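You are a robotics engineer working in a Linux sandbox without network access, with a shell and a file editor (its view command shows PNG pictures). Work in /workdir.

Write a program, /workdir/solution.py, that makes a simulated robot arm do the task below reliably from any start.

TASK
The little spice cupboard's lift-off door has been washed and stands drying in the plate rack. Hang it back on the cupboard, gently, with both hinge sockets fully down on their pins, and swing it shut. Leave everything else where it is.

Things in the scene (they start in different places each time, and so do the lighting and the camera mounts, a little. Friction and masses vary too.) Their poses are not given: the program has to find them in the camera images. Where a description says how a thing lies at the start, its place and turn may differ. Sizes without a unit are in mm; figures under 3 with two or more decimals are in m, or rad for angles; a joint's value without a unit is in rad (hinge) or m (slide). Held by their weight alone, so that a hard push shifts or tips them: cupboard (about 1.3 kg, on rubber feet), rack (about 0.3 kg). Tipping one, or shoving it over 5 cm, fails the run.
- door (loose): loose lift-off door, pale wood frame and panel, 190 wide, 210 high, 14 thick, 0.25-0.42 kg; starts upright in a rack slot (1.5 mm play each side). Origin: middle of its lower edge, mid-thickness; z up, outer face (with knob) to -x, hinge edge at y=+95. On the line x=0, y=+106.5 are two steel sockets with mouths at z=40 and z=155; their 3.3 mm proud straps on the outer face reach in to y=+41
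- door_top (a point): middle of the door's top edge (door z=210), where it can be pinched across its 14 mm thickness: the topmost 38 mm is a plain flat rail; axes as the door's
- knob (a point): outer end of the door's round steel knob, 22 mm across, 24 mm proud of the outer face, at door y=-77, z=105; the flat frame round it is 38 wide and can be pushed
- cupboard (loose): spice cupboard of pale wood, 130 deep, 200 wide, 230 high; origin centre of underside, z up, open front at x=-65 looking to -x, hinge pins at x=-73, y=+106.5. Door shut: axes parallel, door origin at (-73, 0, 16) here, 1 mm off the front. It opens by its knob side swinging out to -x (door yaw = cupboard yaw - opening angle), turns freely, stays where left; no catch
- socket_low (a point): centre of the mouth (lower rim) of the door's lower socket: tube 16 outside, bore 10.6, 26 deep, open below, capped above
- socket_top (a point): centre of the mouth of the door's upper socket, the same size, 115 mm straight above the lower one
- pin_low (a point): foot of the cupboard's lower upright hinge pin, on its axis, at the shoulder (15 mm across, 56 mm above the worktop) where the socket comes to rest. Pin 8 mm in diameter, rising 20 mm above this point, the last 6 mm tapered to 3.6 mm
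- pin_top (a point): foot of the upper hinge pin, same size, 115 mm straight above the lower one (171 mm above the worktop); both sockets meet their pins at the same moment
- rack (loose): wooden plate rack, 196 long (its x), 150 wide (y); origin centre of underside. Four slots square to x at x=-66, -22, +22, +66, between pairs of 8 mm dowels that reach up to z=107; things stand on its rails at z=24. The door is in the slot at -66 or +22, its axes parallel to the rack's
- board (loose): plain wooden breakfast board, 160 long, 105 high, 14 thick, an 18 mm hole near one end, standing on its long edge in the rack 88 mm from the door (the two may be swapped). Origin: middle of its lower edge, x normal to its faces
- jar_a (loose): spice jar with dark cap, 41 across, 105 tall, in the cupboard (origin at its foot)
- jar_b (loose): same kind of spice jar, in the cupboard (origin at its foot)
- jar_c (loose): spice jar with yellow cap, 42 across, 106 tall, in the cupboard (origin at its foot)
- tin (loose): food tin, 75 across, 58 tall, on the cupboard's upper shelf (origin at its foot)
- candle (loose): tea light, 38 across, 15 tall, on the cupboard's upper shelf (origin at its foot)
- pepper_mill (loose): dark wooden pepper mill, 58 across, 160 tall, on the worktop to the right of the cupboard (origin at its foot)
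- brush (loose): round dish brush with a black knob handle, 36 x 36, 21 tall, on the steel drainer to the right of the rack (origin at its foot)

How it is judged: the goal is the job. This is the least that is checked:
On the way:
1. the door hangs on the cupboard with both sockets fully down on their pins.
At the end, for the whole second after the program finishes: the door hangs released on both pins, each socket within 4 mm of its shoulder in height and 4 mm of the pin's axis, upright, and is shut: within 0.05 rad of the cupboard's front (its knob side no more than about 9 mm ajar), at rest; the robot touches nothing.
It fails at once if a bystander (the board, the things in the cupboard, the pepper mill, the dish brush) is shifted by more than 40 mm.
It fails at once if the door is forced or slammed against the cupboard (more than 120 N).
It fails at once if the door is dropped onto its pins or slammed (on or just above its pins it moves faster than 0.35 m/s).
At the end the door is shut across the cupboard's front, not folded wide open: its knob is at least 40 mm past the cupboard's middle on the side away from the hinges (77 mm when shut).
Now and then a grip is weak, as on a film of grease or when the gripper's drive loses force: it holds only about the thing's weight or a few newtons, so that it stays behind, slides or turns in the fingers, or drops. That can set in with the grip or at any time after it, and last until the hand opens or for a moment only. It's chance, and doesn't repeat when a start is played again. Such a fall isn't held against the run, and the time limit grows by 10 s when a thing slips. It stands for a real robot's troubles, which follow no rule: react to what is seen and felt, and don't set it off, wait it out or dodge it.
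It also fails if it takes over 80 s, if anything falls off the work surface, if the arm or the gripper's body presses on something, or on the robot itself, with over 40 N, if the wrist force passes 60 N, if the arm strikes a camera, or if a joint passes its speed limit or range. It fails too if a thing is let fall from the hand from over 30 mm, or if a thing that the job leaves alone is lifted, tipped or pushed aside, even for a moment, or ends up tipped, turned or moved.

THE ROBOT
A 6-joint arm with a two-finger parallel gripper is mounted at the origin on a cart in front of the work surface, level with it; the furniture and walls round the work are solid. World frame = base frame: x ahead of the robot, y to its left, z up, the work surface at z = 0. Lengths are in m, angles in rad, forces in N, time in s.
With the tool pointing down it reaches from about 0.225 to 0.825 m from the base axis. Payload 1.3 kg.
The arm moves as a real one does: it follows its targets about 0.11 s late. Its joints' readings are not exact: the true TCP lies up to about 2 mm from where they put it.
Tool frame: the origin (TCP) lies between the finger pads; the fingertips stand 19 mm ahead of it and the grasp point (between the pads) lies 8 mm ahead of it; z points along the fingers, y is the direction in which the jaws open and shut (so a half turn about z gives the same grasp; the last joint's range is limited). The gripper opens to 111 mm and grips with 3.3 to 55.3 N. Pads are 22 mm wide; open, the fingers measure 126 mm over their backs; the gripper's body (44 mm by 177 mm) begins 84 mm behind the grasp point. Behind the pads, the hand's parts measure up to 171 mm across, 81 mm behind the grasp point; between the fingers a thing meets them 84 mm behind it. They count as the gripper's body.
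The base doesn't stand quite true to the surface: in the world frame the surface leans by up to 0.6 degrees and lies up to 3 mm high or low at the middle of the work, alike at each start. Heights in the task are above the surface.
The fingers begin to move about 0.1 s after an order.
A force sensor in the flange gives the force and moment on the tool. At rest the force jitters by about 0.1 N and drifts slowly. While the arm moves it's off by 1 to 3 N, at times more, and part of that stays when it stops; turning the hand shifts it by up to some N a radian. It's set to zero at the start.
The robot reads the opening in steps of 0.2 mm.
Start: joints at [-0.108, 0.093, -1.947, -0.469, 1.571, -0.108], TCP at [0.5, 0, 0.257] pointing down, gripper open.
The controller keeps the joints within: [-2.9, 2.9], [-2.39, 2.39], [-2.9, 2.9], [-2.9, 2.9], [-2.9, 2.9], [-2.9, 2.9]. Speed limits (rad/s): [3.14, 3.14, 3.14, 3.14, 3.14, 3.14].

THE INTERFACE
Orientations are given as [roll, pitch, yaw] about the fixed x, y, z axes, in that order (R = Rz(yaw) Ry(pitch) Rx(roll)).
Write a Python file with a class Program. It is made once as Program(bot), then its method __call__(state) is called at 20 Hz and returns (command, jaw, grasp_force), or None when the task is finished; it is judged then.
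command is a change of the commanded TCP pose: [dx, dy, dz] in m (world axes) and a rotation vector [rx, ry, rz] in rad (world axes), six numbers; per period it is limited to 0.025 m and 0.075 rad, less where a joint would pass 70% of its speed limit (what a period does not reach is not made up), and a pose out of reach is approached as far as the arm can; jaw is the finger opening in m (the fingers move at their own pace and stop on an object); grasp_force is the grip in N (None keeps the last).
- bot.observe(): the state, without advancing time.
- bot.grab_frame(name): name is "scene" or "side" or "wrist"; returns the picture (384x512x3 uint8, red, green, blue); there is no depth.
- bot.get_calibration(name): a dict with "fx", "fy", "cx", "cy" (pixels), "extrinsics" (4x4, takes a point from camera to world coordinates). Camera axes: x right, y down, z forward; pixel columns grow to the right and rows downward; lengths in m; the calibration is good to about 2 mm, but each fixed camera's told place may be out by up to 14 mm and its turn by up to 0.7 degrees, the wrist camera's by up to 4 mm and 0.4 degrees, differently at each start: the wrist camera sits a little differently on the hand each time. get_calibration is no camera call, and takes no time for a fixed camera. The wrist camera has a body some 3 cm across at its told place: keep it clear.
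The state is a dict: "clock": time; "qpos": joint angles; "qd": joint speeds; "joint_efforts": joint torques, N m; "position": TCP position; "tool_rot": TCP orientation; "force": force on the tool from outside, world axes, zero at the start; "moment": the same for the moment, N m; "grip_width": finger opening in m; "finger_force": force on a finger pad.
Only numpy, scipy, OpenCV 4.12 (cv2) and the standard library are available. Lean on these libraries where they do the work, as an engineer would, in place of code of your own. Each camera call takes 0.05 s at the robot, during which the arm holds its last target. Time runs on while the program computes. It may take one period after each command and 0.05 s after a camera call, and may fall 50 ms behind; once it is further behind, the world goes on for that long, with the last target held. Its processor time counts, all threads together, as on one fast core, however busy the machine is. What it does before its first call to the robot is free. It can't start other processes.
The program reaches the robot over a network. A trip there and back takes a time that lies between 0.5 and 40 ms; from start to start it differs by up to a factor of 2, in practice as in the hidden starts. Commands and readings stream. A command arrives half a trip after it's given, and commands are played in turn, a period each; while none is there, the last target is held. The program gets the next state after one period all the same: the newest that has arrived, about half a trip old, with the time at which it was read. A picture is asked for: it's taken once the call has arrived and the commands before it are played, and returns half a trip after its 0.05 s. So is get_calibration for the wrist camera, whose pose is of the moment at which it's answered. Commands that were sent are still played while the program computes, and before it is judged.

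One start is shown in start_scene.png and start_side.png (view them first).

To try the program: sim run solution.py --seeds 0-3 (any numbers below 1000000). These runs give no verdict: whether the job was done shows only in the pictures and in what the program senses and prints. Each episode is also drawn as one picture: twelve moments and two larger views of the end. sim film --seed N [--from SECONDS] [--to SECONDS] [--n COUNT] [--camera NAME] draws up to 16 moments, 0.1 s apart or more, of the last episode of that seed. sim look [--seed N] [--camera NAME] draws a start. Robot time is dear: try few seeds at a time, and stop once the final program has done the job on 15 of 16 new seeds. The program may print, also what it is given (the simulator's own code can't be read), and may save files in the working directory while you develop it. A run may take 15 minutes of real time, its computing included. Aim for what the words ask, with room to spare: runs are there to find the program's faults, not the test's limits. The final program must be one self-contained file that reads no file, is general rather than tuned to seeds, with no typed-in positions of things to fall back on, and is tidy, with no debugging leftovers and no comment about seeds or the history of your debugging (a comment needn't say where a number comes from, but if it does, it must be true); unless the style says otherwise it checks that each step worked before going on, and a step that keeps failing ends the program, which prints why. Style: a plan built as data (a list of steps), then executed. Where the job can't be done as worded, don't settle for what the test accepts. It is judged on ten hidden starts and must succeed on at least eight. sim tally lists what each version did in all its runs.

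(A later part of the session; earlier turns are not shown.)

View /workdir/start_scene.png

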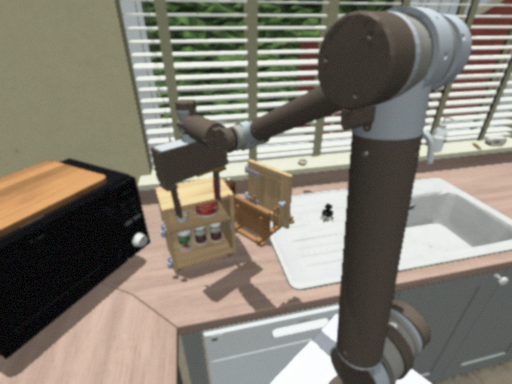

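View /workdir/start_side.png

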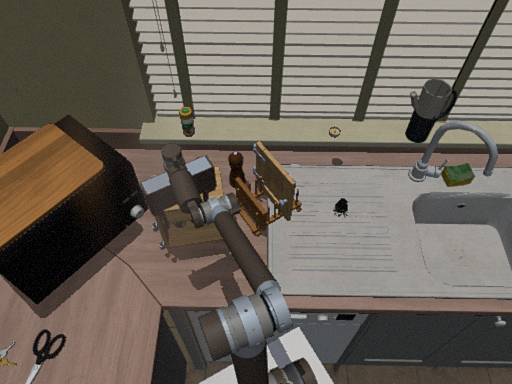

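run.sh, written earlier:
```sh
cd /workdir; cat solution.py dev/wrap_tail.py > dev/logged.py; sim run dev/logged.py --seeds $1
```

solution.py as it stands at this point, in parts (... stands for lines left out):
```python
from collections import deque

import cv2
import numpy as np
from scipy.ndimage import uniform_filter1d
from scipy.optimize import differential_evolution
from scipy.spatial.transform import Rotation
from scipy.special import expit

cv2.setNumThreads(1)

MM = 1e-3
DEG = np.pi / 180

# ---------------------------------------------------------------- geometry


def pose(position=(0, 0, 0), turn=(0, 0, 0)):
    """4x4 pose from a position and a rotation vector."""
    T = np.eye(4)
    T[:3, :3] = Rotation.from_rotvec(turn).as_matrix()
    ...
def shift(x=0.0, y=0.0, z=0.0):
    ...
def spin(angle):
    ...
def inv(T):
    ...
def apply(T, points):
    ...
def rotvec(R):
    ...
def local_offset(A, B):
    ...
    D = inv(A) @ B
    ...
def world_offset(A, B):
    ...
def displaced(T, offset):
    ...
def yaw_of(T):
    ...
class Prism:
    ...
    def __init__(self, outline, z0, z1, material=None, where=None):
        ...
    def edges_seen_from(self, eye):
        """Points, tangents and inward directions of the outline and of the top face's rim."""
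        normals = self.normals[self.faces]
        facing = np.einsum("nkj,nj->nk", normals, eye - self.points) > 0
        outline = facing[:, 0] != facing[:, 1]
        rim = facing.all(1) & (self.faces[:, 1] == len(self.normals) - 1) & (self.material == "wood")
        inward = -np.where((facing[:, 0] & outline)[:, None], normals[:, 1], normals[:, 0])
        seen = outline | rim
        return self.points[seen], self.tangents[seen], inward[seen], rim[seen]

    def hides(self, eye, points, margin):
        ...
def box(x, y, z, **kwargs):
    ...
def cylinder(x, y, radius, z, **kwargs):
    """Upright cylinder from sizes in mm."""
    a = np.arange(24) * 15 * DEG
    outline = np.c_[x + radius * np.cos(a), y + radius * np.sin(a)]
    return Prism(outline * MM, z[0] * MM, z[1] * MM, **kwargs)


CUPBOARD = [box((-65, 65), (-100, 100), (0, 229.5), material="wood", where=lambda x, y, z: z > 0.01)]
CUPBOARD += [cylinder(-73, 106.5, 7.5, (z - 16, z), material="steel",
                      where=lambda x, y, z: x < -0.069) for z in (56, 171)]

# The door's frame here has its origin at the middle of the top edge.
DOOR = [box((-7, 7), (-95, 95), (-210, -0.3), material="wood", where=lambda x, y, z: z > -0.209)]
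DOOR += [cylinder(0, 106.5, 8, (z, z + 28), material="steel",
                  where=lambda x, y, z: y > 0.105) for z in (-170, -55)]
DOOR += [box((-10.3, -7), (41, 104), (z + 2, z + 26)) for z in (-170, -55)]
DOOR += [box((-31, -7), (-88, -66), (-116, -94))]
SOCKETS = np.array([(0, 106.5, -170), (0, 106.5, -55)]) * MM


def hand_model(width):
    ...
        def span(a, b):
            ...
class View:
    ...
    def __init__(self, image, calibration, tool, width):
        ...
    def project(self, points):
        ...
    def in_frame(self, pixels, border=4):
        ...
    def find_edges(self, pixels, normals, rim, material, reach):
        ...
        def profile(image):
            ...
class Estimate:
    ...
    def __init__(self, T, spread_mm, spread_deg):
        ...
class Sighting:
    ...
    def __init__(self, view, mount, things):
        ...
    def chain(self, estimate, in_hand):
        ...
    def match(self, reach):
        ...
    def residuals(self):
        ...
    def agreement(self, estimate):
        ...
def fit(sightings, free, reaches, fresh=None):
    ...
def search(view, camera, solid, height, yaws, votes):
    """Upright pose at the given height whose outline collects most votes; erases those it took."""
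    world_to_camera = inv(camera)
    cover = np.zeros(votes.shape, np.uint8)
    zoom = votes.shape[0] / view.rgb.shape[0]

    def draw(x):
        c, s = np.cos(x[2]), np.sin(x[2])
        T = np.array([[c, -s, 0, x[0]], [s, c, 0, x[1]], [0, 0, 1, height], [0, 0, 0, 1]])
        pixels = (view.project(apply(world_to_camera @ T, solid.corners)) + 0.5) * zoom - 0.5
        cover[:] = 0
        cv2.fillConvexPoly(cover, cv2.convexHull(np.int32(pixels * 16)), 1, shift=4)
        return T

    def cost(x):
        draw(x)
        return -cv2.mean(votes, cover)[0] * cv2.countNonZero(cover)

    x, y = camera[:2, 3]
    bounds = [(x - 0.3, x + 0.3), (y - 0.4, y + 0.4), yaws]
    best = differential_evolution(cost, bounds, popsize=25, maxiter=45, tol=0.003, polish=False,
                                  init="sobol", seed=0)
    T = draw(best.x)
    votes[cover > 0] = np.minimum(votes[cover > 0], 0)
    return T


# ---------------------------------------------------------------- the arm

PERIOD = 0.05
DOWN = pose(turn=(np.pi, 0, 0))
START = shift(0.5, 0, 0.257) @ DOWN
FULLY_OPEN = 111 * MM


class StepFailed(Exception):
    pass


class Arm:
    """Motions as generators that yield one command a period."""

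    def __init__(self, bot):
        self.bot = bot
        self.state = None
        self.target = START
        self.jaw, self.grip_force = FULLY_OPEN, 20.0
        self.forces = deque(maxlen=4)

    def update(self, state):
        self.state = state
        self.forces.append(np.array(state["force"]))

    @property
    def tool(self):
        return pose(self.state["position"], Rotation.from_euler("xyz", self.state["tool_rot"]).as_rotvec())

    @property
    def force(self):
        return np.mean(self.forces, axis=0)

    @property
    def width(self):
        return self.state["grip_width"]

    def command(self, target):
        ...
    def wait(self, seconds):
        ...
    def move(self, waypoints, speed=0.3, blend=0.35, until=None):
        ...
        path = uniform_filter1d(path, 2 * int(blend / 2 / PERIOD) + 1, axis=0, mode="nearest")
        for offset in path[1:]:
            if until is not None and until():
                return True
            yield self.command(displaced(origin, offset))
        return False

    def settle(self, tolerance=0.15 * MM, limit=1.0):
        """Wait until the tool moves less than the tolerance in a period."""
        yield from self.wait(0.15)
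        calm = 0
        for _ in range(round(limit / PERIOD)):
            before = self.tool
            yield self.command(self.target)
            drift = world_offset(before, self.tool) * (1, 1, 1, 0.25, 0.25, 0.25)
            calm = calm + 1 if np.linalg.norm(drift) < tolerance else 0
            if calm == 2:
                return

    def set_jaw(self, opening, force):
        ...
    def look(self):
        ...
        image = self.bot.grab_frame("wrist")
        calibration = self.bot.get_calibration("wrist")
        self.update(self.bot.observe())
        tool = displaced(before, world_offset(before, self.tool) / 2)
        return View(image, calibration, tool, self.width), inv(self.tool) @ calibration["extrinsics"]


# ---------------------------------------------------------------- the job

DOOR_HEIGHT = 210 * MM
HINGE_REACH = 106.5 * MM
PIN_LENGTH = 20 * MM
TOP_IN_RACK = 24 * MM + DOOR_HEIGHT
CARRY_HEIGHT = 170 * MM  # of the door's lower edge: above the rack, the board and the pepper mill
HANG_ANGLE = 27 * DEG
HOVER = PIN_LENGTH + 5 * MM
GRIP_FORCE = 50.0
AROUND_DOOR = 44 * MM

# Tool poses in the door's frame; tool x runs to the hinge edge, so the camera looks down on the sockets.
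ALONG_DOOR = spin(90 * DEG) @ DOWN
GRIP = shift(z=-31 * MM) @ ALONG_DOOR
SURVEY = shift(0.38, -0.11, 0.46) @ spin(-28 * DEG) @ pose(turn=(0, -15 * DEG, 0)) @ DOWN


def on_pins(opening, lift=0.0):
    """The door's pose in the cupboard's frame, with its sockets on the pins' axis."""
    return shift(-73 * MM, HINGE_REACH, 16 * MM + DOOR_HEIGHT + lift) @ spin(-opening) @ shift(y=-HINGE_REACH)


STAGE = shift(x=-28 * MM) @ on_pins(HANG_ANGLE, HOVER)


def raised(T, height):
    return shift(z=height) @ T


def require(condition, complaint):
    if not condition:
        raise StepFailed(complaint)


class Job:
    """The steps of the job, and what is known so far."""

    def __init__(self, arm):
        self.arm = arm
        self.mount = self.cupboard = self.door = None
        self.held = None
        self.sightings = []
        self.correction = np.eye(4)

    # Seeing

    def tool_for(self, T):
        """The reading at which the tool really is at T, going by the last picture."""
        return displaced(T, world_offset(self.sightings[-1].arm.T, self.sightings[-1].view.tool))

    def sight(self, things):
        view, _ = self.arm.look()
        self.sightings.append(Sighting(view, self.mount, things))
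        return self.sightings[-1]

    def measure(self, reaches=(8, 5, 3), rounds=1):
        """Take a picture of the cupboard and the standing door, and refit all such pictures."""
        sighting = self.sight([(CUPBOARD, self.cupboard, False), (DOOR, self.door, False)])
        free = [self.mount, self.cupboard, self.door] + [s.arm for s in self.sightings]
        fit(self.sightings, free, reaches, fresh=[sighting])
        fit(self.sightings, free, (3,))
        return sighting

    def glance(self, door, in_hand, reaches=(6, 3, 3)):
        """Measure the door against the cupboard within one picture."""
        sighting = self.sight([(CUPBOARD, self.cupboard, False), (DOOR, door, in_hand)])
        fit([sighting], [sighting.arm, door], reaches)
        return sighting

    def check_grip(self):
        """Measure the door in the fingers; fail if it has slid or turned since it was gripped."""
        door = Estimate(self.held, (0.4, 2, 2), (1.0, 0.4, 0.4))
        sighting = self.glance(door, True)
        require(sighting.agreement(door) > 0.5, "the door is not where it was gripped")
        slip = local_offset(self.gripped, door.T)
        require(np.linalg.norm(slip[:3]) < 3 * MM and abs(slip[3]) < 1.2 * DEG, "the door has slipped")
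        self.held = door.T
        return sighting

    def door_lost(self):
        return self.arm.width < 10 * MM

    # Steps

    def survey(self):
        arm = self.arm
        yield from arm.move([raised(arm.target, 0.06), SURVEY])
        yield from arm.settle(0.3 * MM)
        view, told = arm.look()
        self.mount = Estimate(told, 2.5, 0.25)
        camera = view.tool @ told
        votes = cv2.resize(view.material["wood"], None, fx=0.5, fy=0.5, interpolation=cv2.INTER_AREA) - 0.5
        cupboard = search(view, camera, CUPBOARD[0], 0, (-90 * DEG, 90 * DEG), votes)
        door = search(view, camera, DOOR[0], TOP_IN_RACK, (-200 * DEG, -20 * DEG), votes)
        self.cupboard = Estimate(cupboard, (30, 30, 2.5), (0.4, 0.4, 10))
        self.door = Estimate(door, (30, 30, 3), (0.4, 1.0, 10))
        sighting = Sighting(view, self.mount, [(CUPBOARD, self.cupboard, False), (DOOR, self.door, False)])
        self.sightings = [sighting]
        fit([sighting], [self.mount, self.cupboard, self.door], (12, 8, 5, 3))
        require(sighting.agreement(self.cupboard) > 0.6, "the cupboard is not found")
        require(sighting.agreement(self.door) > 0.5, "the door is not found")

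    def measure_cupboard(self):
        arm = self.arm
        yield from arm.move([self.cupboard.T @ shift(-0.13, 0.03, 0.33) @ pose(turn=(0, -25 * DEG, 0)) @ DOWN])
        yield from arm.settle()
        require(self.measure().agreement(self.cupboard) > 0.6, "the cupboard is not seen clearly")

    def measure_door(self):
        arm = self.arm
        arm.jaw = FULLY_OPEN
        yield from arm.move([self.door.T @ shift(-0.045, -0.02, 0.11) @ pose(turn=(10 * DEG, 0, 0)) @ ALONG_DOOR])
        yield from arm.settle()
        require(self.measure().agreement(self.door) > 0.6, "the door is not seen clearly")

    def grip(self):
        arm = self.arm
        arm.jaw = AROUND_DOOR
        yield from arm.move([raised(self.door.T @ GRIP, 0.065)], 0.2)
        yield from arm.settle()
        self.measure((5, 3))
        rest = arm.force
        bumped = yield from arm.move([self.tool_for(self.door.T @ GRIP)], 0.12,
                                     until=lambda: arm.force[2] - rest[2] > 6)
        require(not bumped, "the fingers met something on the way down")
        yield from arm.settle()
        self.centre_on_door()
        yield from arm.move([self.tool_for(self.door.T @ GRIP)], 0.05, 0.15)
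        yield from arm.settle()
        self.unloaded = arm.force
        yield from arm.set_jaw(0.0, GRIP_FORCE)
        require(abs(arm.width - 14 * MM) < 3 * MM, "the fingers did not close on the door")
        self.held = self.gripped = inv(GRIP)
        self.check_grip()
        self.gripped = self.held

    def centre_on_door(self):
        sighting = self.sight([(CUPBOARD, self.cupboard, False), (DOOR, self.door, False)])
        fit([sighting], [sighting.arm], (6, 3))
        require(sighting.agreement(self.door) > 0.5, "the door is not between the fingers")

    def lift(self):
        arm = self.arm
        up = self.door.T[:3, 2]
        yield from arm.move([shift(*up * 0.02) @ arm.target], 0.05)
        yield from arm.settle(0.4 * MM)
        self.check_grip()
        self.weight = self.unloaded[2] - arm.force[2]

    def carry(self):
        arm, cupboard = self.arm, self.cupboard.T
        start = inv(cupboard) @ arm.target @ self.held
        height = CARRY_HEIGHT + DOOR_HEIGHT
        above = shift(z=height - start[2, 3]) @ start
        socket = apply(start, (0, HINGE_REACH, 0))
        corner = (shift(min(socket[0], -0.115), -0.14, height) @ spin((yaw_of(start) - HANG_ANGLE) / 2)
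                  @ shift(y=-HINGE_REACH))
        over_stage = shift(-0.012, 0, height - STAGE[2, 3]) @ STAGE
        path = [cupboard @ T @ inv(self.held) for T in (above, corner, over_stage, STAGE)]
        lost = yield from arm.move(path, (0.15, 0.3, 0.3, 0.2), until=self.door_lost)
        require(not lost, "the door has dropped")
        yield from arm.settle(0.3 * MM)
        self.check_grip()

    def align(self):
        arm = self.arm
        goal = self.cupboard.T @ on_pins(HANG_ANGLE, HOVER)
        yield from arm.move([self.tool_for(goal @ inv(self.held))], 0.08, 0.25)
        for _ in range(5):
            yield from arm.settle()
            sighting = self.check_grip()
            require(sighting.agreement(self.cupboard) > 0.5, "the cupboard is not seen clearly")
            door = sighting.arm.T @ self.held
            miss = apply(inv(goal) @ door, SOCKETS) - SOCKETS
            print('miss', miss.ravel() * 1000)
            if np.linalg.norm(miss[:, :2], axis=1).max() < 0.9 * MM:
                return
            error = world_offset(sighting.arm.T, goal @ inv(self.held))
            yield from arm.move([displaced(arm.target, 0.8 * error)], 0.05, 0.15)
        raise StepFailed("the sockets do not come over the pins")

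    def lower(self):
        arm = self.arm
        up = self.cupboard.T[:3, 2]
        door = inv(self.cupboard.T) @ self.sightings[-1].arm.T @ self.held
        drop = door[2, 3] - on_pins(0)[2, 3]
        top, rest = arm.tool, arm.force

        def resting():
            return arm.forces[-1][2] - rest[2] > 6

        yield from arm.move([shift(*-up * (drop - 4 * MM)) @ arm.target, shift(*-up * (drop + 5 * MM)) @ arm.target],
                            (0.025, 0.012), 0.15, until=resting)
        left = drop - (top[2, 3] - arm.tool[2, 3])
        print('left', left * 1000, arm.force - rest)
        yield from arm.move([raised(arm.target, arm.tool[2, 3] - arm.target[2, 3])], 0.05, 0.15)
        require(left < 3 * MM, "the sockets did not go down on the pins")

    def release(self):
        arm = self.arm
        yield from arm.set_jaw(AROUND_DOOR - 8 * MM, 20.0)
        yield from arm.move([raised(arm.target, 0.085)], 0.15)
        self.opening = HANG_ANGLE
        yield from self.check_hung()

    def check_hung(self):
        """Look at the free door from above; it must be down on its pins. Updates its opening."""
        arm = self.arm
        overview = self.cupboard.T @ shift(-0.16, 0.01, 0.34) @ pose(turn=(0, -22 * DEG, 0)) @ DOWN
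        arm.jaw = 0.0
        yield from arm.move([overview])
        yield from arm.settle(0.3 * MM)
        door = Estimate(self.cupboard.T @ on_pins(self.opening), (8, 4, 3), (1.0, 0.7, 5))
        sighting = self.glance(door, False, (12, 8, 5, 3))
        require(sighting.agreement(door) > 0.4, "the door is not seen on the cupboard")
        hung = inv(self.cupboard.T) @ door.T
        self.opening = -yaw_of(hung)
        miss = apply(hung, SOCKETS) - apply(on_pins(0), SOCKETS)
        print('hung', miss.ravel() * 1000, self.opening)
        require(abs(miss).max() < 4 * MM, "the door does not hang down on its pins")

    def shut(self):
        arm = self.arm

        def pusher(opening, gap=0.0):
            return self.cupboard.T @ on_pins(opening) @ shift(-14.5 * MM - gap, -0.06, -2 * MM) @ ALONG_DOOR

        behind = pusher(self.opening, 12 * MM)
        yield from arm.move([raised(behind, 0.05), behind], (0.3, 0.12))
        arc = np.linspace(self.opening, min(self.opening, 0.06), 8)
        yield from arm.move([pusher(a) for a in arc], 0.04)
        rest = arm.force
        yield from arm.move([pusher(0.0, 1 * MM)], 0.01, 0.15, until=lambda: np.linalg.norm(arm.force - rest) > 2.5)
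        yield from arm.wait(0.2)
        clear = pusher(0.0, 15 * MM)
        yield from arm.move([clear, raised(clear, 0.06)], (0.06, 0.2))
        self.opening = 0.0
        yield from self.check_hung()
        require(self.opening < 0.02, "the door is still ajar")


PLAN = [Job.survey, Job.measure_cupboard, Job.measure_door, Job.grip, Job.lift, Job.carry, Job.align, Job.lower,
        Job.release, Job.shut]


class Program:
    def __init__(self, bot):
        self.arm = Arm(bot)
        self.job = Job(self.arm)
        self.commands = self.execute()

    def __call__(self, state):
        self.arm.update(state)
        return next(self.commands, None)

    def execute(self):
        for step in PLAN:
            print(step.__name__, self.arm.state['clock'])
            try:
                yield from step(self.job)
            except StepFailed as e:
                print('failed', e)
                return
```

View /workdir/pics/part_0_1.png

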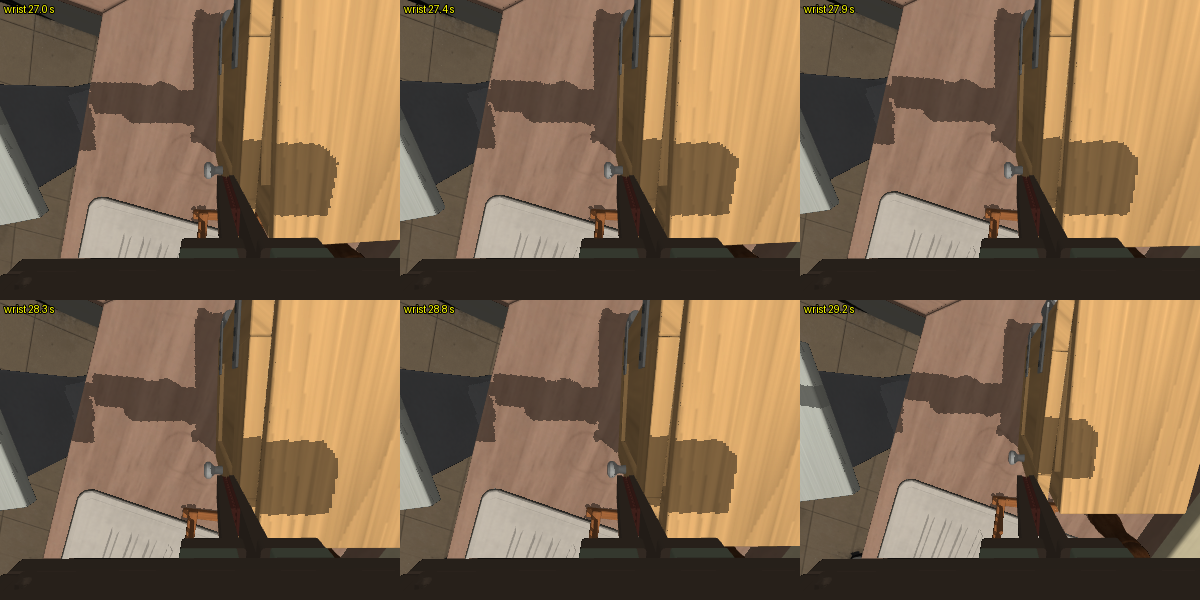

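```bash
cd /workdir; python3 - <<'E'
s=open('solution.py').read()
s=s.replace('''        seen = outline | rim
        return self.points[seen], self.tangents[seen], inward[seen], rim[seen]''','''        points = self.points
        if self.material == "wood":
            # On a rounded edge the outline is where the line of sight grazes it, the rim halfway round.
            grazing = np.cross(self.tangents, eye - points)
            grazing *= np.sign((grazing * normals.sum(1)).sum(1))[:, None]
            grazing = np.where(rim[:, None], 2 * normals[:, 0] + normals[:, 1], grazing)
            grazing /= np.linalg.norm(grazing, axis=1)[:, None] + 1e-12
            points = points + EDGE_RADIUS * (grazing - normals.sum(1))
        seen = outline | rim
        return points[seen], self.tangents[seen], inward[seen], rim[seen]''')
s=s.replace("DEG = np.pi / 180\n","DEG = np.pi / 180\nEDGE_RADIUS = 1.2 * MM  # rounding of the wooden edges\n")
s=s.replace("(0, 229.5)","(0, 230)").replace("(-210, -0.3)","(-210, 0)").replace("8, (z, z + 28)","7.8, (z, z + 28)")
s=s.replace("HOVER = PIN_LENGTH + 5 * MM","HOVER = PIN_LENGTH + 14 * MM").replace("@ on_pins(HANG_ANGLE, HOVER)\n\n","@ on_pins(HANG_ANGLE, 20 * MM)\n\n")
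s=s.replace('''        bumped = yield from arm.move([self.tool_for(self.door.T @ GRIP)], 0.12,
''','''        grip = self.tool_for(self.door.T @ GRIP)
        bumped = yield from arm.move([raised(grip, -14 * MM)], 0.12,
''').replace('''way down")
        yield from arm.settle()''','''way down")
        yield from arm.move([grip], 0.06, 0.15)
        yield from arm.settle()''')
open('solution.py','w').write(s)
E
cat > dev/exp1.py <<'E'

def shut(self):
    arm = self.arm
    def pusher(opening, gap, y, z):
        return self.cupboard.T @ on_pins(opening) @ shift(-7*MM-gap, y, z) @ pose(turn=(0,-35*DEG,0)) @ DOWN @ shift(-11*MM,0,-19*MM)
    def see(tag):
        door = Estimate(self.cupboard.T @ on_pins(self.opening), (8, 4, 3), (1.0, 0.7, 5))
        s=self.glance(door, False, (12, 8, 5, 3))
        h=inv(self.cupboard.T)@door.T
        self.opening=-yaw_of(h)
        print(tag,round(arm.state['clock'],1),'open %.4f'%self.opening,'agree %.2f'%s.agreement(door),local_offset(on_pins(self.opening),h)*_K)
    y,z=-.076,-.05
    behind = pusher(self.opening, 12*MM,y,z)
    yield from arm.move([raised(behind, 0.07), behind], (0.3, 0.15))
    yield from arm.move([pusher(a,0,y,z) for a in np.linspace(self.opening,0.04,8)], 0.04)
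    yield from arm.settle(); self.opening=.04; see('held at .04')
    yield from arm.wait(1.0); see('1s later')
    yield from arm.move([pusher(0,22*MM,y,z)],.04); yield from arm.settle(); see('backed')
    yield from arm.wait(1.0); see('1s later')
    for y,z,F,dwell in [(-.076,-.05,1.0,0),(-.076,-.05,1.5,1.5),(0,-.02,1.5,.5),(-.076,-.075,2,.5),(0,-.185,2,.5)]:
        yield from arm.move([pusher(0,30*MM,y,z),pusher(0,5*MM,y,z)],(.15,.04)); yield from arm.settle()
        rest=arm.force; n=self.cupboard.T[:3,0]
        hit=yield from arm.move([pusher(0,-9*MM,y,z)],.006,.15,until=lambda:(rest-np.mean(list(arm.forces)[-2:],0))@n>F)
        tgt=displaced(arm.target,np.r_[n*((arm.tool-arm.target)[:3,3]@n+.0003),0,0,0])
        yield arm.command(tgt)
        yield from arm.wait(.2+dwell)
        print((y,z,F,dwell),hit,'depth %.1f'%((arm.tool-pusher(0,0,y,z))[:3,3]@n*1000),'F %.1f'%((rest-arm.force)@n))
        self.opening=0.005; see('  pressed')
        yield from arm.move([pusher(0,30*MM,y,z)],.03); yield from arm.settle(); see('  backed')
PLAN[-1]=shut
E
cat solution.py dev/exp1.py dev/wrap_tail.py > dev/logged.py; sim run dev/logged.py --seeds 1
```

```text
seed 1: ran (62.76 s, 1.78 s of it while the program computed)
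  peaks (forces smoothed over 0.04 s; joint_speed as a share of its limit): {'wrist_N': 7.22, 'joint_speed': 0.41}
  printed:
    survey 0.0
    measure_cupboard 1.925
    measure_door 4.8833
    grip 7.0167
    lift 11.8667
    carry 13.0
    align 17.0833
    miss [-0.58  0.23  0.45 -0.36  0.01  0.45]
    lower 18.0667
    left -2.488311779567404 [-3.9  -1.25  4.99]
    release 20.4167
    hung [ 0.7  -1.68 -3.21  0.13 -1.97 -3.22] 0.42642095961807086
    shut 24.1
    held at .04 28.5 open 0.0478 agree 0.67 [ 0.34 -1.61 -0.3   0.9   0.24 -0.  ]
    1s later 29.6 open 0.0476 agree 0.67 [ 0.37 -1.6  -0.32  0.89  0.26 -0.  ]
    backed 30.7 open 0.0907 agree 0.69 [ 0.23 -2.22 -1.22  1.2   0.2  -0.  ]
    1s later 31.9 open 0.0910 agree 0.69 [ 0.22 -2.14 -1.08  1.18  0.19 -0.  ]
    (-0.076, -0.05, 1.0, 0) True depth 1.8 F 2.9
      pressed 34.9 open -0.0025 agree 1.00 [-0.41 -1.62 -0.41  0.92 -0.05  0.  ]
      backed 36.7 open -0.0026 agree 1.00 [-0.07 -2.4  -1.7   1.31  0.   -0.  ]
    (-0.076, -0.05, 1.5, 1.5) True depth 2.0 F 4.7
      pressed 41.3 open -0.0025 agree 1.00 [-0.38 -1.64 -0.35  0.92 -0.04  0.  ]
      backed 43.0 open -0.0028 agree 1.00 [-0.12 -2.44 -1.67  1.35 -0.05  0.  ]
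    (0, -0.02, 1.5, 0.5) True depth 1.4 F 3.2
      pressed 47.0 open -0.0030 agree 0.98 [ 0.44 -2.6  -2.41  1.29  0.41 -0.  ]
      backed 48.8 open -0.0019 agree 0.98 [ 0.5  -2.45 -2.23  1.37  0.29 -0.  ]
    (-0.076, -0.075, 2, 0.5) True depth 1.9 F 4.1
      pressed 53.0 open -0.0030 agree 1.00 [-0.5  -1.74 -0.61  1.13 -0.18  0.  ]
      backed 54.9 open -0.0015 agree 1.00 [ 0.02 -2.31 -1.63  1.33 -0.06  0.  ]
    (0, -0.185, 2, 0.5) True depth 1.8 F 3.8
      pressed 59.6 open -0.0079 agree 1.00 [ 0.3  -2.36  0.03  0.71  0.02 -0.  ]
      backed 61.4 open -0.0051 agree 0.98 [ 0.53 -1.76 -0.63  1.08  0.01 -0.  ]
    log /workdir/dev/logs/4276696.pkl end 61.2833
seed 1 drawn, picture: /workdir/pics/film_5_1.png
1 run
```

```bash
cd /workdir; python3 - <<'E'
s=open('solution.py').read()
s=s[:s.index("# ---------------------------------------------------------------- the job")]
s=s.replace("from collections import deque\n",'''"""Hang the spice cupboard's lift-off door on its pins and swing it shut.

Wire-frame models of the cupboard, the door and the finger pads are fitted to the edges in
wrist-camera pictures. The door is pinched at its top rail, lined up with the pins within a
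single picture, lowered and pressed shut by feel. PLAN, at the end, lists the steps.
"""
from collections import Counter, deque, namedtuple
''')
s=s.replace("deque(maxlen=4)","deque(maxlen=6)")
s=s.replace('''    @property
    def width(self):''','''    def felt(self, rest, direction):
        """How much the force along a direction has risen above its value at rest."""
        return ((self.forces[-1] + self.forces[-2]) / 2 - rest) @ direction

    @property
    def width(self):''')
s=s.replace('''    def settle(self''','''    def stop_pressing(self, direction):
        """Take the target back along a direction to where the tool is."""
        lead = (self.tool - self.target)[:3, 3] @ direction
        yield self.command(shift(*direction * lead) @ self.target)

    def settle(self''')
s+='''# ---------------------------------------------------------------- the job

UP = np.array([0.0, 0.0, 1.0])
DOOR_HEIGHT = 210 * MM
DOOR_THICKNESS = 14 * MM
HINGE_REACH = 106.5 * MM
PIN_LENGTH = 20 * MM
RAIL_HEIGHT = 24 * MM
CARRY_HEIGHT = 170 * MM  # of the door's lower edge: above the rack, the board and the pepper mill
HANG_ANGLE = 27 * DEG
GRIP_FORCE = 50.0
AROUND_DOOR = 44 * MM
RUN_UP = 13 * MM  # a joint sticks when it reverses, so delicate moves get a run-up in their own direction

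# Tool x runs along the door to its hinge edge, so that the camera looks down on the sockets.
ALONG_DOOR = spin(90 * DEG) @ DOWN
GRIP = shift(z=-36 * MM) @ ALONG_DOOR


def tilted(angle):
    """Tool orientation with the fingers swung from straight down towards +x."""
    return pose(turn=(0, -angle, 0)) @ DOWN


def raised(T, height):
    return shift(z=height) @ T


def on_pins(opening, lift=0.0):
    """The door's pose in the cupboard's frame, with its sockets on the pins' axis."""
    hinge = shift(-73 * MM, HINGE_REACH, 16 * MM + DOOR_HEIGHT + lift)
    return hinge @ spin(-opening) @ shift(y=-HINGE_REACH)


def hanging(opening):
    """Like on_pins, with the sag that the sockets' play allows."""
    middle = SOCKETS.mean(0)
    return on_pins(opening) @ pose(middle, (1.2 * DEG, 0, 0)) @ pose(-middle)


def socket_errors(door, lift=0.0):
    """For a door pose in the cupboard's frame: the worse socket's distance from the axis, and its height."""
    miss = apply(door, SOCKETS) - apply(on_pins(0, lift), SOCKETS)
    return np.linalg.norm(miss[:, :2], axis=1).max(), miss[:, 2].mean()


# Poses in the cupboard's frame: the door waiting in front of the pins, and the tool looking at the front.
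STAGE = shift(x=-28 * MM) @ on_pins(HANG_ANGLE, 14 * MM)
OVERVIEW = shift(-0.13, 0.0, 0.31) @ tilted(28 * DEG)
# Where the camera takes in the work area.
SURVEY = shift(0.38, -0.11, 0.46) @ spin(-28 * DEG) @ tilted(15 * DEG)


def require(condition, complaint):
    if not condition:
        raise StepFailed(complaint)


class Job:
    """The steps of the job, the ways back from a failed step, and what is known so far."""

    def __init__(self, arm):
        self.arm = arm
        self.surveys = 0
        self.mount = self.cupboard = self.door = None  # estimates; the door's while it stands
        self.bundle, self.unknowns = [], []  # sightings and estimates that are fitted together
        self.last = None  # the latest sighting
        self.gripped = self.held = None  # the door in the tool frame, when gripped and now
        self.unloaded = self.weight = None
        self.opening = HANG_ANGLE

    # Seeing

    def sight(self, door, in_hand=False, view=None):
        things = [(CUPBOARD, self.cupboard, False), (DOOR, door, in_hand)]
        self.last = Sighting(view or self.arm.look()[0], self.mount, things)
        return self.last

    def measure(self, reaches=(8, 5, 3), view=None):
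        """Add a picture of the standing door and the cupboard to the bundle, and refit."""
        sighting = self.sight(self.door, view=view)
        self.bundle.append(sighting)
        free = self.unknowns + [s.arm for s in self.bundle]
        fit(self.bundle, free, reaches, fresh=[sighting])
        fit(self.bundle, free, (3,))
        return sighting

    def find_door(self, guesses, spread, in_hand=False, enough=0.7):
        """Measure the door against the cupboard in one new picture; returns its pose and the agreement."""
        view, _ = self.arm.look()
        results = []
        for guess in guesses:
            door = Estimate(guess, *spread)
            sighting = self.sight(door, in_hand, view)
            fit([sighting], [sighting.arm, door], (10, 6, 3, 3))
            results.append((sighting.agreement(door), door.T, sighting))
            if results[-1][0] > enough:
                break
        agreement, T, self.last = max(results, key=lambda result: result[0])
        return T, agreement

    def tool_for(self, T):
        """The reading at which the tool really is at T, going by the latest picture."""
        return displaced(T, world_offset(self.last.arm.T, self.last.view.tool))

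    def held_door(self):
        """The held door's pose in the cupboard's frame, in the latest picture."""
        return inv(self.cupboard.T) @ self.last.arm.T @ self.held

    def door_lost(self):
        return self.arm.width < DOOR_THICKNESS / 2

    def check_grip(self):
        """Measure the door in the fingers; fail if it has slid or turned since it was gripped."""
        require(not self.door_lost(), "the door has left the fingers")
        held, agreement = self.find_door([self.held], ((0.4, 2, 2), (1.0, 0.5, 0.4)), in_hand=True)
        slip = local_offset(self.gripped, held)
        require(agreement > 0.5 and np.linalg.norm(slip[:3]) < 3.5 * MM and abs(slip[3]) < 1.5 * DEG,
                "the door has slipped in the fingers")
        self.held = held

    def look_at_hung_door(self):
        """Check that the free door hangs down on both pins, and measure how far it is open."""
        arm = self.arm
        arm.jaw = 0.0
        yield from arm.move([self.cupboard.T @ OVERVIEW])
        yield from arm.settle(0.3 * MM)
        openings = [max(self.opening + change, 0) for change in (0, 0.06, -0.06, 0.13, -0.13, 0.2, -0.2)]
        door, agreement = self.find_door([self.cupboard.T @ hanging(a) for a in openings],
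                                         ((5, 3, 3), (0.7, 0.7, 4)), enough=0.8)
        require(agreement > 0.45, "the door is not seen on the cupboard")
        door = inv(self.cupboard.T) @ door
        self.opening = -yaw_of(door)
        off_axis, height = socket_errors(door)
        require(off_axis < 5 * MM and abs(height) < 4 * MM, "the door does not hang down on its pins")

    # Steps

    def survey(self):
        """Find the cupboard and the door from above."""
        arm = self.arm
        arm.jaw = FULLY_OPEN
        viewpoint = shift(-0.02, (-1) ** self.surveys * 0.06) @ SURVEY if self.surveys else SURVEY
        self.surveys += 1
        yield from arm.move([raised(arm.target, 0.06), viewpoint])
        yield from arm.settle(0.3 * MM)
        view, told = arm.look()
        camera = view.tool @ told
        votes = cv2.resize(view.material["wood"], None, fx=0.5, fy=0.5, interpolation=cv2.INTER_AREA) - 0.5
        cupboard = search(view, camera, CUPBOARD[0], 0, (-90 * DEG, 90 * DEG), votes)
        door = search(view, camera, DOOR[0], RAIL_HEIGHT + DOOR_HEIGHT, (-200 * DEG, -20 * DEG), votes)
        self.mount = Estimate(told, 2.5, 0.25)
        self.cupboard = Estimate(cupboard, (30, 30, 2.5), (0.4, 0.4, 10))
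        self.door = Estimate(door, (30, 30, 3), (0.4, 1.0, 10))
        self.bundle, self.unknowns = [], [self.mount, self.cupboard, self.door]
        sighting = self.measure((12, 8, 5, 3), view)
        require(sighting.agreement(self.cupboard) > 0.6, "the cupboard is not found")
        require(sighting.agreement(self.door) > 0.5, "the door is not found")

    def measure_cupboard(self):
        yield from self.arm.move([self.cupboard.T @ shift(y=0.03, z=0.02) @ OVERVIEW])
        yield from self.arm.settle()
        require(self.measure().agreement(self.cupboard) > 0.6, "the cupboard is not seen clearly")

    def measure_door(self):
        viewpoint = shift(-0.045, -0.02, 0.11) @ spin(90 * DEG) @ tilted(10 * DEG)
        yield from self.arm.move([self.door.T @ viewpoint])
        yield from self.arm.settle()
        require(self.measure().agreement(self.door) > 0.6, "the door is not seen clearly")

    def grip(self):
        """Straddle the middle of the top rail, centre on it and close."""
        arm = self.arm
        arm.jaw = AROUND_DOOR
        yield from arm.move([raised(self.door.T @ GRIP, 0.07)], 0.2)
        yield from arm.settle()
        require(self.measure().agreement(self.door) > 0.5, "the door is not below the fingers")
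        rest, grip = arm.force, self.tool_for(self.door.T @ GRIP)
        bumped = yield from arm.move([raised(grip, -RUN_UP if self.door_in_rack() else 0)], 0.12,
                                     until=lambda: arm.felt(rest, UP) > 6)
        require(not bumped, "the fingers met something on the way down")
        yield from arm.move([grip], 0.06, 0.15)
        yield from arm.settle()
        sighting = self.sight(self.door)
        fit([sighting], [sighting.arm], (6, 3))
        require(sighting.agreement(self.door) > 0.5, "the door is not between the fingers")
        yield from arm.move([self.tool_for(self.door.T @ GRIP)], 0.05, 0.15)
        yield from arm.wait(0.2)
        self.unloaded = arm.force
        yield from arm.set_jaw(0.0, GRIP_FORCE)
        require(abs(arm.width - DOOR_THICKNESS) < 3 * MM, "the fingers did not close on the door")
        self.held = self.gripped = inv(GRIP)
        self.check_grip()
        self.gripped = self.held

    def door_in_rack(self):
        return self.door.T[2, 3] - self.cupboard.T[2, 3] > DOOR_HEIGHT + RAIL_HEIGHT / 2

    def lift(self):
        """Take the door's weight and see that it comes along."""
        arm = self.arm
        yield from arm.move([shift(*self.door.T[:3, 2] * 0.02) @ arm.target], 0.06, 0.25)
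        yield from arm.settle(0.5 * MM)
        self.weight = np.clip(-arm.felt(self.unloaded, UP), 2.4, 4.2)
        self.check_grip()

    def carry(self):
        """Take the door out of the rack, round the cupboard's front corner and down in front of the pins."""
        arm, cupboard = self.arm, self.cupboard.T
        route, speeds = [STAGE], [0.1]
        if self.door_in_rack():
            start = self.held_door()
            height = CARRY_HEIGHT + DOOR_HEIGHT
            socket = apply(start, (0, HINGE_REACH, 0))
            corner = (shift(min(socket[0], -0.115), -0.14, height) @ spin((yaw_of(start) - HANG_ANGLE) / 2)
                      @ shift(y=-HINGE_REACH))
            route = [raised(start, height - start[2, 3]), corner,
                     shift(-0.012, -0.03, height - STAGE[2, 3]) @ STAGE, STAGE]
            speeds = [0.18, 0.33, 0.33, 0.25]
        lost = yield from arm.move([cupboard @ T @ inv(self.held) for T in route], speeds, until=self.door_lost)
        require(not lost, "the door has left the fingers")
        yield from arm.settle(0.5 * MM)
        self.check_grip()

    def align(self):
        """Bring both sockets just above the tips of their pins."""
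        arm = self.arm
        lift = PIN_LENGTH + 4 * MM
        goal = self.cupboard.T @ on_pins(HANG_ANGLE, lift)
        if socket_errors(self.held_door())[1] < lift - 2 * MM:
            yield from arm.move([raised(arm.target, RUN_UP + 10 * MM)], 0.1, 0.15)
        for attempt in range(5):
            target = self.tool_for(goal @ inv(self.held))
            yield from arm.move([raised(target, RUN_UP), target], (0.08, 0.05), 0.15, until=self.door_lost)
            yield from arm.settle()
            self.check_grip()
            require(self.last.agreement(self.cupboard) > 0.4, "the cupboard is not seen clearly")
            if socket_errors(self.held_door())[0] < (1.2 + 0.3 * attempt) * MM:
                return
        raise StepFailed("the sockets do not come over the pins")

    def lower(self):
        """Lower the door until the shoulders carry it."""
        arm = self.arm
        up = self.cupboard.T[:3, 2]
        drop = socket_errors(self.held_door())[1]
        top, rest = arm.tool, self.unloaded_here()

        def to_go():
            return drop - (top - arm.tool)[:3, 3] @ up

        def down(distance):
            return shift(*-up * distance) @ arm.target

        yield from arm.move([down(drop - 3 * MM), down(drop + 6 * MM)], (0.025, 0.012), 0.15,
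                            until=lambda: arm.felt(rest, up) > (2.0 if to_go() < 3 * MM else 6.0))
        yield from arm.stop_pressing(up)
        self.check_seated()
        # A light grip lets the door take up the sockets' play before it is let go.
        arm.grip_force = 10.0
        yield from arm.wait(0.15)
        yield from arm.move([down(4 * MM)], 0.008, 0.15, until=lambda: arm.felt(rest, up) > self.weight)
        yield from arm.stop_pressing(up)

    def unloaded_here(self):
        return self.arm.force

    def locate_on_pins(self):
        """Measure the door supposing it is on the pins; returns its height there, or None if it is not."""
        guesses = [self.cupboard.T @ on_pins(HANG_ANGLE, lift * MM) for lift in (0, 7, 14, 21)]
        door, agreement = self.find_door(guesses, ((2, 2, 4), (1.0, 0.7, 1.0)))
        off_axis, height = socket_errors(inv(self.cupboard.T) @ door)
        if agreement < 0.5 or off_axis > 3.5 * MM:
            return None
        self.held = inv(self.last.arm.T) @ door
        return height

    def check_seated(self):
        height = self.locate_on_pins()
        require(height is not None and height < 4.5 * MM, "the sockets did not go down on the pins")

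    def release(self):
        yield from self.arm.set_jaw(AROUND_DOOR - 8 * MM, 20.0)
        yield from self.arm.move([raised(self.arm.target, 0.085)], 0.15)
        self.opening = HANG_ANGLE

    def shut(self):
        """Push the knob-side stile with the fingertips until the door is felt against the cupboard."""
        arm = self.arm
        inward = self.cupboard.T[:3, 0]

        def pusher(opening, gap=0.0):
            spot = on_pins(opening) @ shift(-DOOR_THICKNESS / 2 - gap, -76 * MM, -50 * MM)
            return self.cupboard.T @ spot @ tilted(30 * DEG) @ shift(-11 * MM, 0, -19 * MM)

        opening = max(self.opening, 0.04)
        behind = pusher(opening, 15 * MM)
        yield from arm.move([raised(behind, 0.075), behind], (0.3, 0.15))
        yield from arm.move([pusher(a) for a in np.linspace(opening, 0.04, 8)], 0.05)
        yield from arm.wait(0.4)
        # Without a light press the sockets roll back on their pins and the door reopens a little.
        rest = arm.force
        pressed = yield from arm.move([pusher(0, -9 * MM)], 0.006, 0.15,
                                      until=lambda: arm.felt(rest, -inward) > 1.2)
        yield from arm.stop_pressing(inward)
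        yield from arm.wait(0.2)
        clear = pusher(0, 22 * MM)
        yield from arm.move([clear, raised(clear, 0.08)], (0.04, 0.2), 0.25)
        self.opening = 0.0
        yield from self.look_at_hung_door()
        require(self.opening < 0.02, "the door is still ajar" if pressed else "the door was not felt to shut")

    # Ways back; each may name the step to go on with.

    def let_go(self):
        """Open the hand round the standing door, rise, and start a new estimate of the door."""
        arm = self.arm
        yield from arm.stop_pressing(UP)
        yield from arm.set_jaw(AROUND_DOOR, 20.0)
        yield from arm.move([raised(self.door.T @ GRIP, 0.07)], 0.15)
        yield from arm.settle()
        guesses = [self.door.T @ shift(y=y * MM) for y in (0, 10, -10, 20, -20, 35, -35)]
        door, agreement = self.find_door(guesses, ((6, 10, 2), (0.5, 1.0, 3)))
        require(agreement > 0.5, "the door no longer stands below the hand")
        self.door = Estimate(door, (6, 10, 2), (0.5, 1.0, 3))
        self.bundle, self.unknowns = [], [self.door]

    def put_down(self):
        """Stand the door at its estimate's place, whatever its pose in the fingers, and let go."""
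        arm = self.arm
        rest, grip = arm.force, self.door.T @ GRIP
        yield from arm.move([raised(grip, -2 * MM)], 0.04, 0.15, until=lambda: arm.felt(rest, UP) > 2.5)
        yield from arm.stop_pressing(UP)
        yield from arm.set_jaw(DOOR_THICKNESS + 3 * MM, 20.0)
        yield from self.let_go()

    def put_on_worktop(self):
        """Stand the door in front of the cupboard, to grip it afresh."""
        require(not self.door_lost(), "the door has fallen")
        standing = raised(STAGE, DOOR_HEIGHT - STAGE[2, 3])
        self.door = Estimate(self.cupboard.T @ standing, 1, 1)
        yield from self.arm.move([self.cupboard.T @ STAGE @ GRIP], 0.08, 0.15)
        yield from self.arm.wait(0.2)
        yield from self.put_down()

    def recover_at_pins(self):
        """Carry on if the door has found its pins; otherwise take it away and grip it afresh."""
        arm = self.arm
        height = self.locate_on_pins()
        if height is not None and height < 4.5 * MM:
            return "release"
        if height is not None and height < PIN_LENGTH - 8 * MM:
            return "lower"
        if self.last.view.tool[2, 3] < (self.cupboard.T @ on_pins(0, PIN_LENGTH + 2 * MM) @ GRIP)[2, 3]:
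            yield from arm.move([self.cupboard.T @ on_pins(HANG_ANGLE, PIN_LENGTH + 6 * MM) @ GRIP], 0.04, 0.15)
        yield from arm.move([self.cupboard.T @ raised(STAGE, 10 * MM) @ GRIP], 0.05, 0.15)
        yield from self.put_on_worktop()


Step = namedtuple("Step", "name action way_back resume")

PLAN = [
    Step("survey", Job.survey, None, "survey"),
    Step("measure the cupboard", Job.measure_cupboard, None, "survey"),
    Step("measure the door", Job.measure_door, None, "survey"),
    Step("grip", Job.grip, Job.let_go, "grip"),
    Step("lift", Job.lift, Job.put_down, "grip"),
    Step("carry", Job.carry, Job.put_on_worktop, "grip"),
    Step("align", Job.align, Job.recover_at_pins, "grip"),
    Step("lower", Job.lower, Job.recover_at_pins, "grip"),
    Step("release", Job.release, None, "release"),
    Step("check the hinges", Job.look_at_hung_door, None, "check the hinges"),
    Step("shut", Job.shut, None, "shut"),
]
MAX_FAILURES = 3  # of one step


class Program:
    def __init__(self, bot):
        self.arm = Arm(bot)
        self.job = Job(self.arm)
        self.commands = self.execute()

    def __call__(self, state):
        self.arm.update(state)
        return next(self.commands, None)

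    def report(self, text):
        print(f"{self.arm.state['clock']:5.1f} s  {text}")

    def execute(self):
        names = [step.name for step in PLAN]
        failures = Counter()
        index = 0
        while index < len(PLAN):
            step = PLAN[index]
            try:
                yield from step.action(self.job)
                index += 1
                continue
            except StepFailed as reason:
                self.report(f"'{step.name}' failed: {reason}")
            failures[step.name] += 1
            try:
                resume = (yield from step.way_back(self.job)) if step.way_back else None
                require(failures[step.name] < MAX_FAILURES, f"'{step.name}' keeps failing")
            except StepFailed as reason:
                self.report(f"giving up: {reason}")
                return
            index = names.index(resume or step.resume)
        self.report(f"done: the door hangs on its pins, {self.job.opening:.3f} rad from shut")
'''
s=s.replace("self.unloaded_here()","arm.force").replace('''    def unloaded_here(self):
        return self.arm.force

''','')
open('solution.py','w').write(s)
E
cat >> dev/wrap_tail.py <<'E'
_se=socket_errors
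def socket_errors(door,lift=0.0):
    r=_se(door,lift); _LOG.setdefault('se',[]).append((round(_P.arm.state['clock'],1),round(r[0]*1000,1),round(r[1]*1000,1))); return r
def _w(st):
    def f(job):
        _LOG.setdefault('steps',[]).append((st.name,round(job.arm.state['clock'],1)))
        return (yield from st.action(job))
    return st._replace(action=f)
PLAN=[_w(s) for s in PLAN]
_rep=_Program.report
def _r(s,t):
    _rep(s,t)
    if t.startswith(('done','giving')):
        print(' '.join(f'{n.split()[-1]}@{t}' for n,t in _LOG['steps']))
        print('sockets',' '.join(f'{a}:({b},{c})' for a,b,c in dict.fromkeys(_LOG.get('se',[]))),'W',s.job.weight)
        print('agree',' '.join('%d/%d'%(r['agree'][0]*100,r['agree'][1]*100) for _,r in _LOG['sight']))
_Program.report=_r
E
sh dev/run.sh 2-5
```

```text
seed 2: ran (34.23 s, 1.54 s of it while the program computed)
  peaks (forces smoothed over 0.04 s; joint_speed as a share of its limit): {'wrist_N': 17.02, 'joint_speed': 0.34}
  printed:
     32.8 s  done: the door hangs on its pins, -0.006 rad from shut
    survey@0.0 cupboard@1.9 door@4.7 grip@7.3 lift@11.9 carry@12.9 align@16.8 lower@18.6 release@21.0 hinges@22.5 shut@24.6
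    sockets 16.8:(29.2,13.4) 18.6:(0.3,24.9) 20.1:(1.4,0.2) 24.6:(2.3,-0.7) 32.8:(2.1,0.8) W 2.965495671584547
    agree 97/89 97/40 99/83 100/81 93/72 84/68 91/68 99/90 100/83 100/83 98/82 98/96
    log /workdir/dev/logs/4497873.pkl end 32.7583
seed 3: ran (35.06 s, 1.48 s of it while the program computed)
  peaks (forces smoothed over 0.04 s; joint_speed as a share of its limit): {'wrist_N': 13.02, 'joint_speed': 0.36}
  printed:
     33.7 s  done: the door hangs on its pins, -0.003 rad from shut
    survey@0.0 cupboard@1.9 door@4.8 grip@7.3 lift@12.1 carry@13.1 align@16.9 lower@19.0 release@21.6 hinges@23.1 shut@25.4
    sockets 16.9:(28.4,12.6) 19.0:(0.5,24.8) 20.7:(1.4,-1.4) 25.4:(2.0,-1.3) 33.7:(1.6,-0.6) W 3.52637490414312
    agree 96/87 97/54 99/83 92/78 90/69 90/67 88/66 95/82 98/81 96/80 100/81 99/96
    log /workdir/dev/logs/4498333.pkl end 33.5833
seed 4: ran (33.7 s, 1.61 s of it while the program computed)
  peaks (forces smoothed over 0.04 s; joint_speed as a share of its limit): {'wrist_N': 6.96, 'joint_speed': 0.44}
  printed:
     32.3 s  done: the door hangs on its pins, -0.008 rad from shut
    survey@0.0 cupboard@1.9 door@5.0 grip@7.0 lift@11.6 carry@12.6 align@16.0 lower@17.9 release@20.3 hinges@21.8 shut@24.1
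    sockets 16.0:(28.8,14.7) 17.9:(0.9,25.1) 19.5:(1.5,-0.6) 24.1:(2.0,-1.1) 32.3:(1.6,-0.6) W 2.6389389007007606
    agree 97/97 89/93 98/88 100/96 100/90 100/96 100/93 98/83 100/84 100/79 100/83 100/97
    log /workdir/dev/logs/4499829.pkl end 32.2333
seed 5: ran (35.28 s, 1.61 s of it while the program computed)
  peaks (forces smoothed over 0.04 s; joint_speed as a share of its limit): {'wrist_N': 5.78, 'joint_speed': 0.31}
  printed:
     33.9 s  done: the door hangs on its pins, -0.005 rad from shut
    survey@0.0 cupboard@1.9 door@5.0 grip@7.7 lift@12.5 carry@13.4 align@17.1 lower@19.1 release@21.6 hinges@23.1 shut@25.4
    sockets 17.1:(28.2,14.2) 19.1:(0.6,25.1) 20.7:(2.1,-0.7) 25.4:(1.8,-0.4) 33.9:(1.3,-0.3) W 3.61109417862615
    agree 95/84 97/0 100/80 0/77 0/69 0/67 0/66 100/83 100/80 100/80 99/75 99/76 99/75 99/75 99/75 99/75 99/28 100/93
    log /workdir/dev/logs/4500432.pkl end 33.8
seed 2 drawn, picture: /workdir/pics/film_9_2.png
seed 3 drawn, picture: /workdir/pics/film_9_3.png
seed 4 drawn, picture: /workdir/pics/film_9_4.png
seed 5 drawn, picture: /workdir/pics/film_9_5.png
4 run
```

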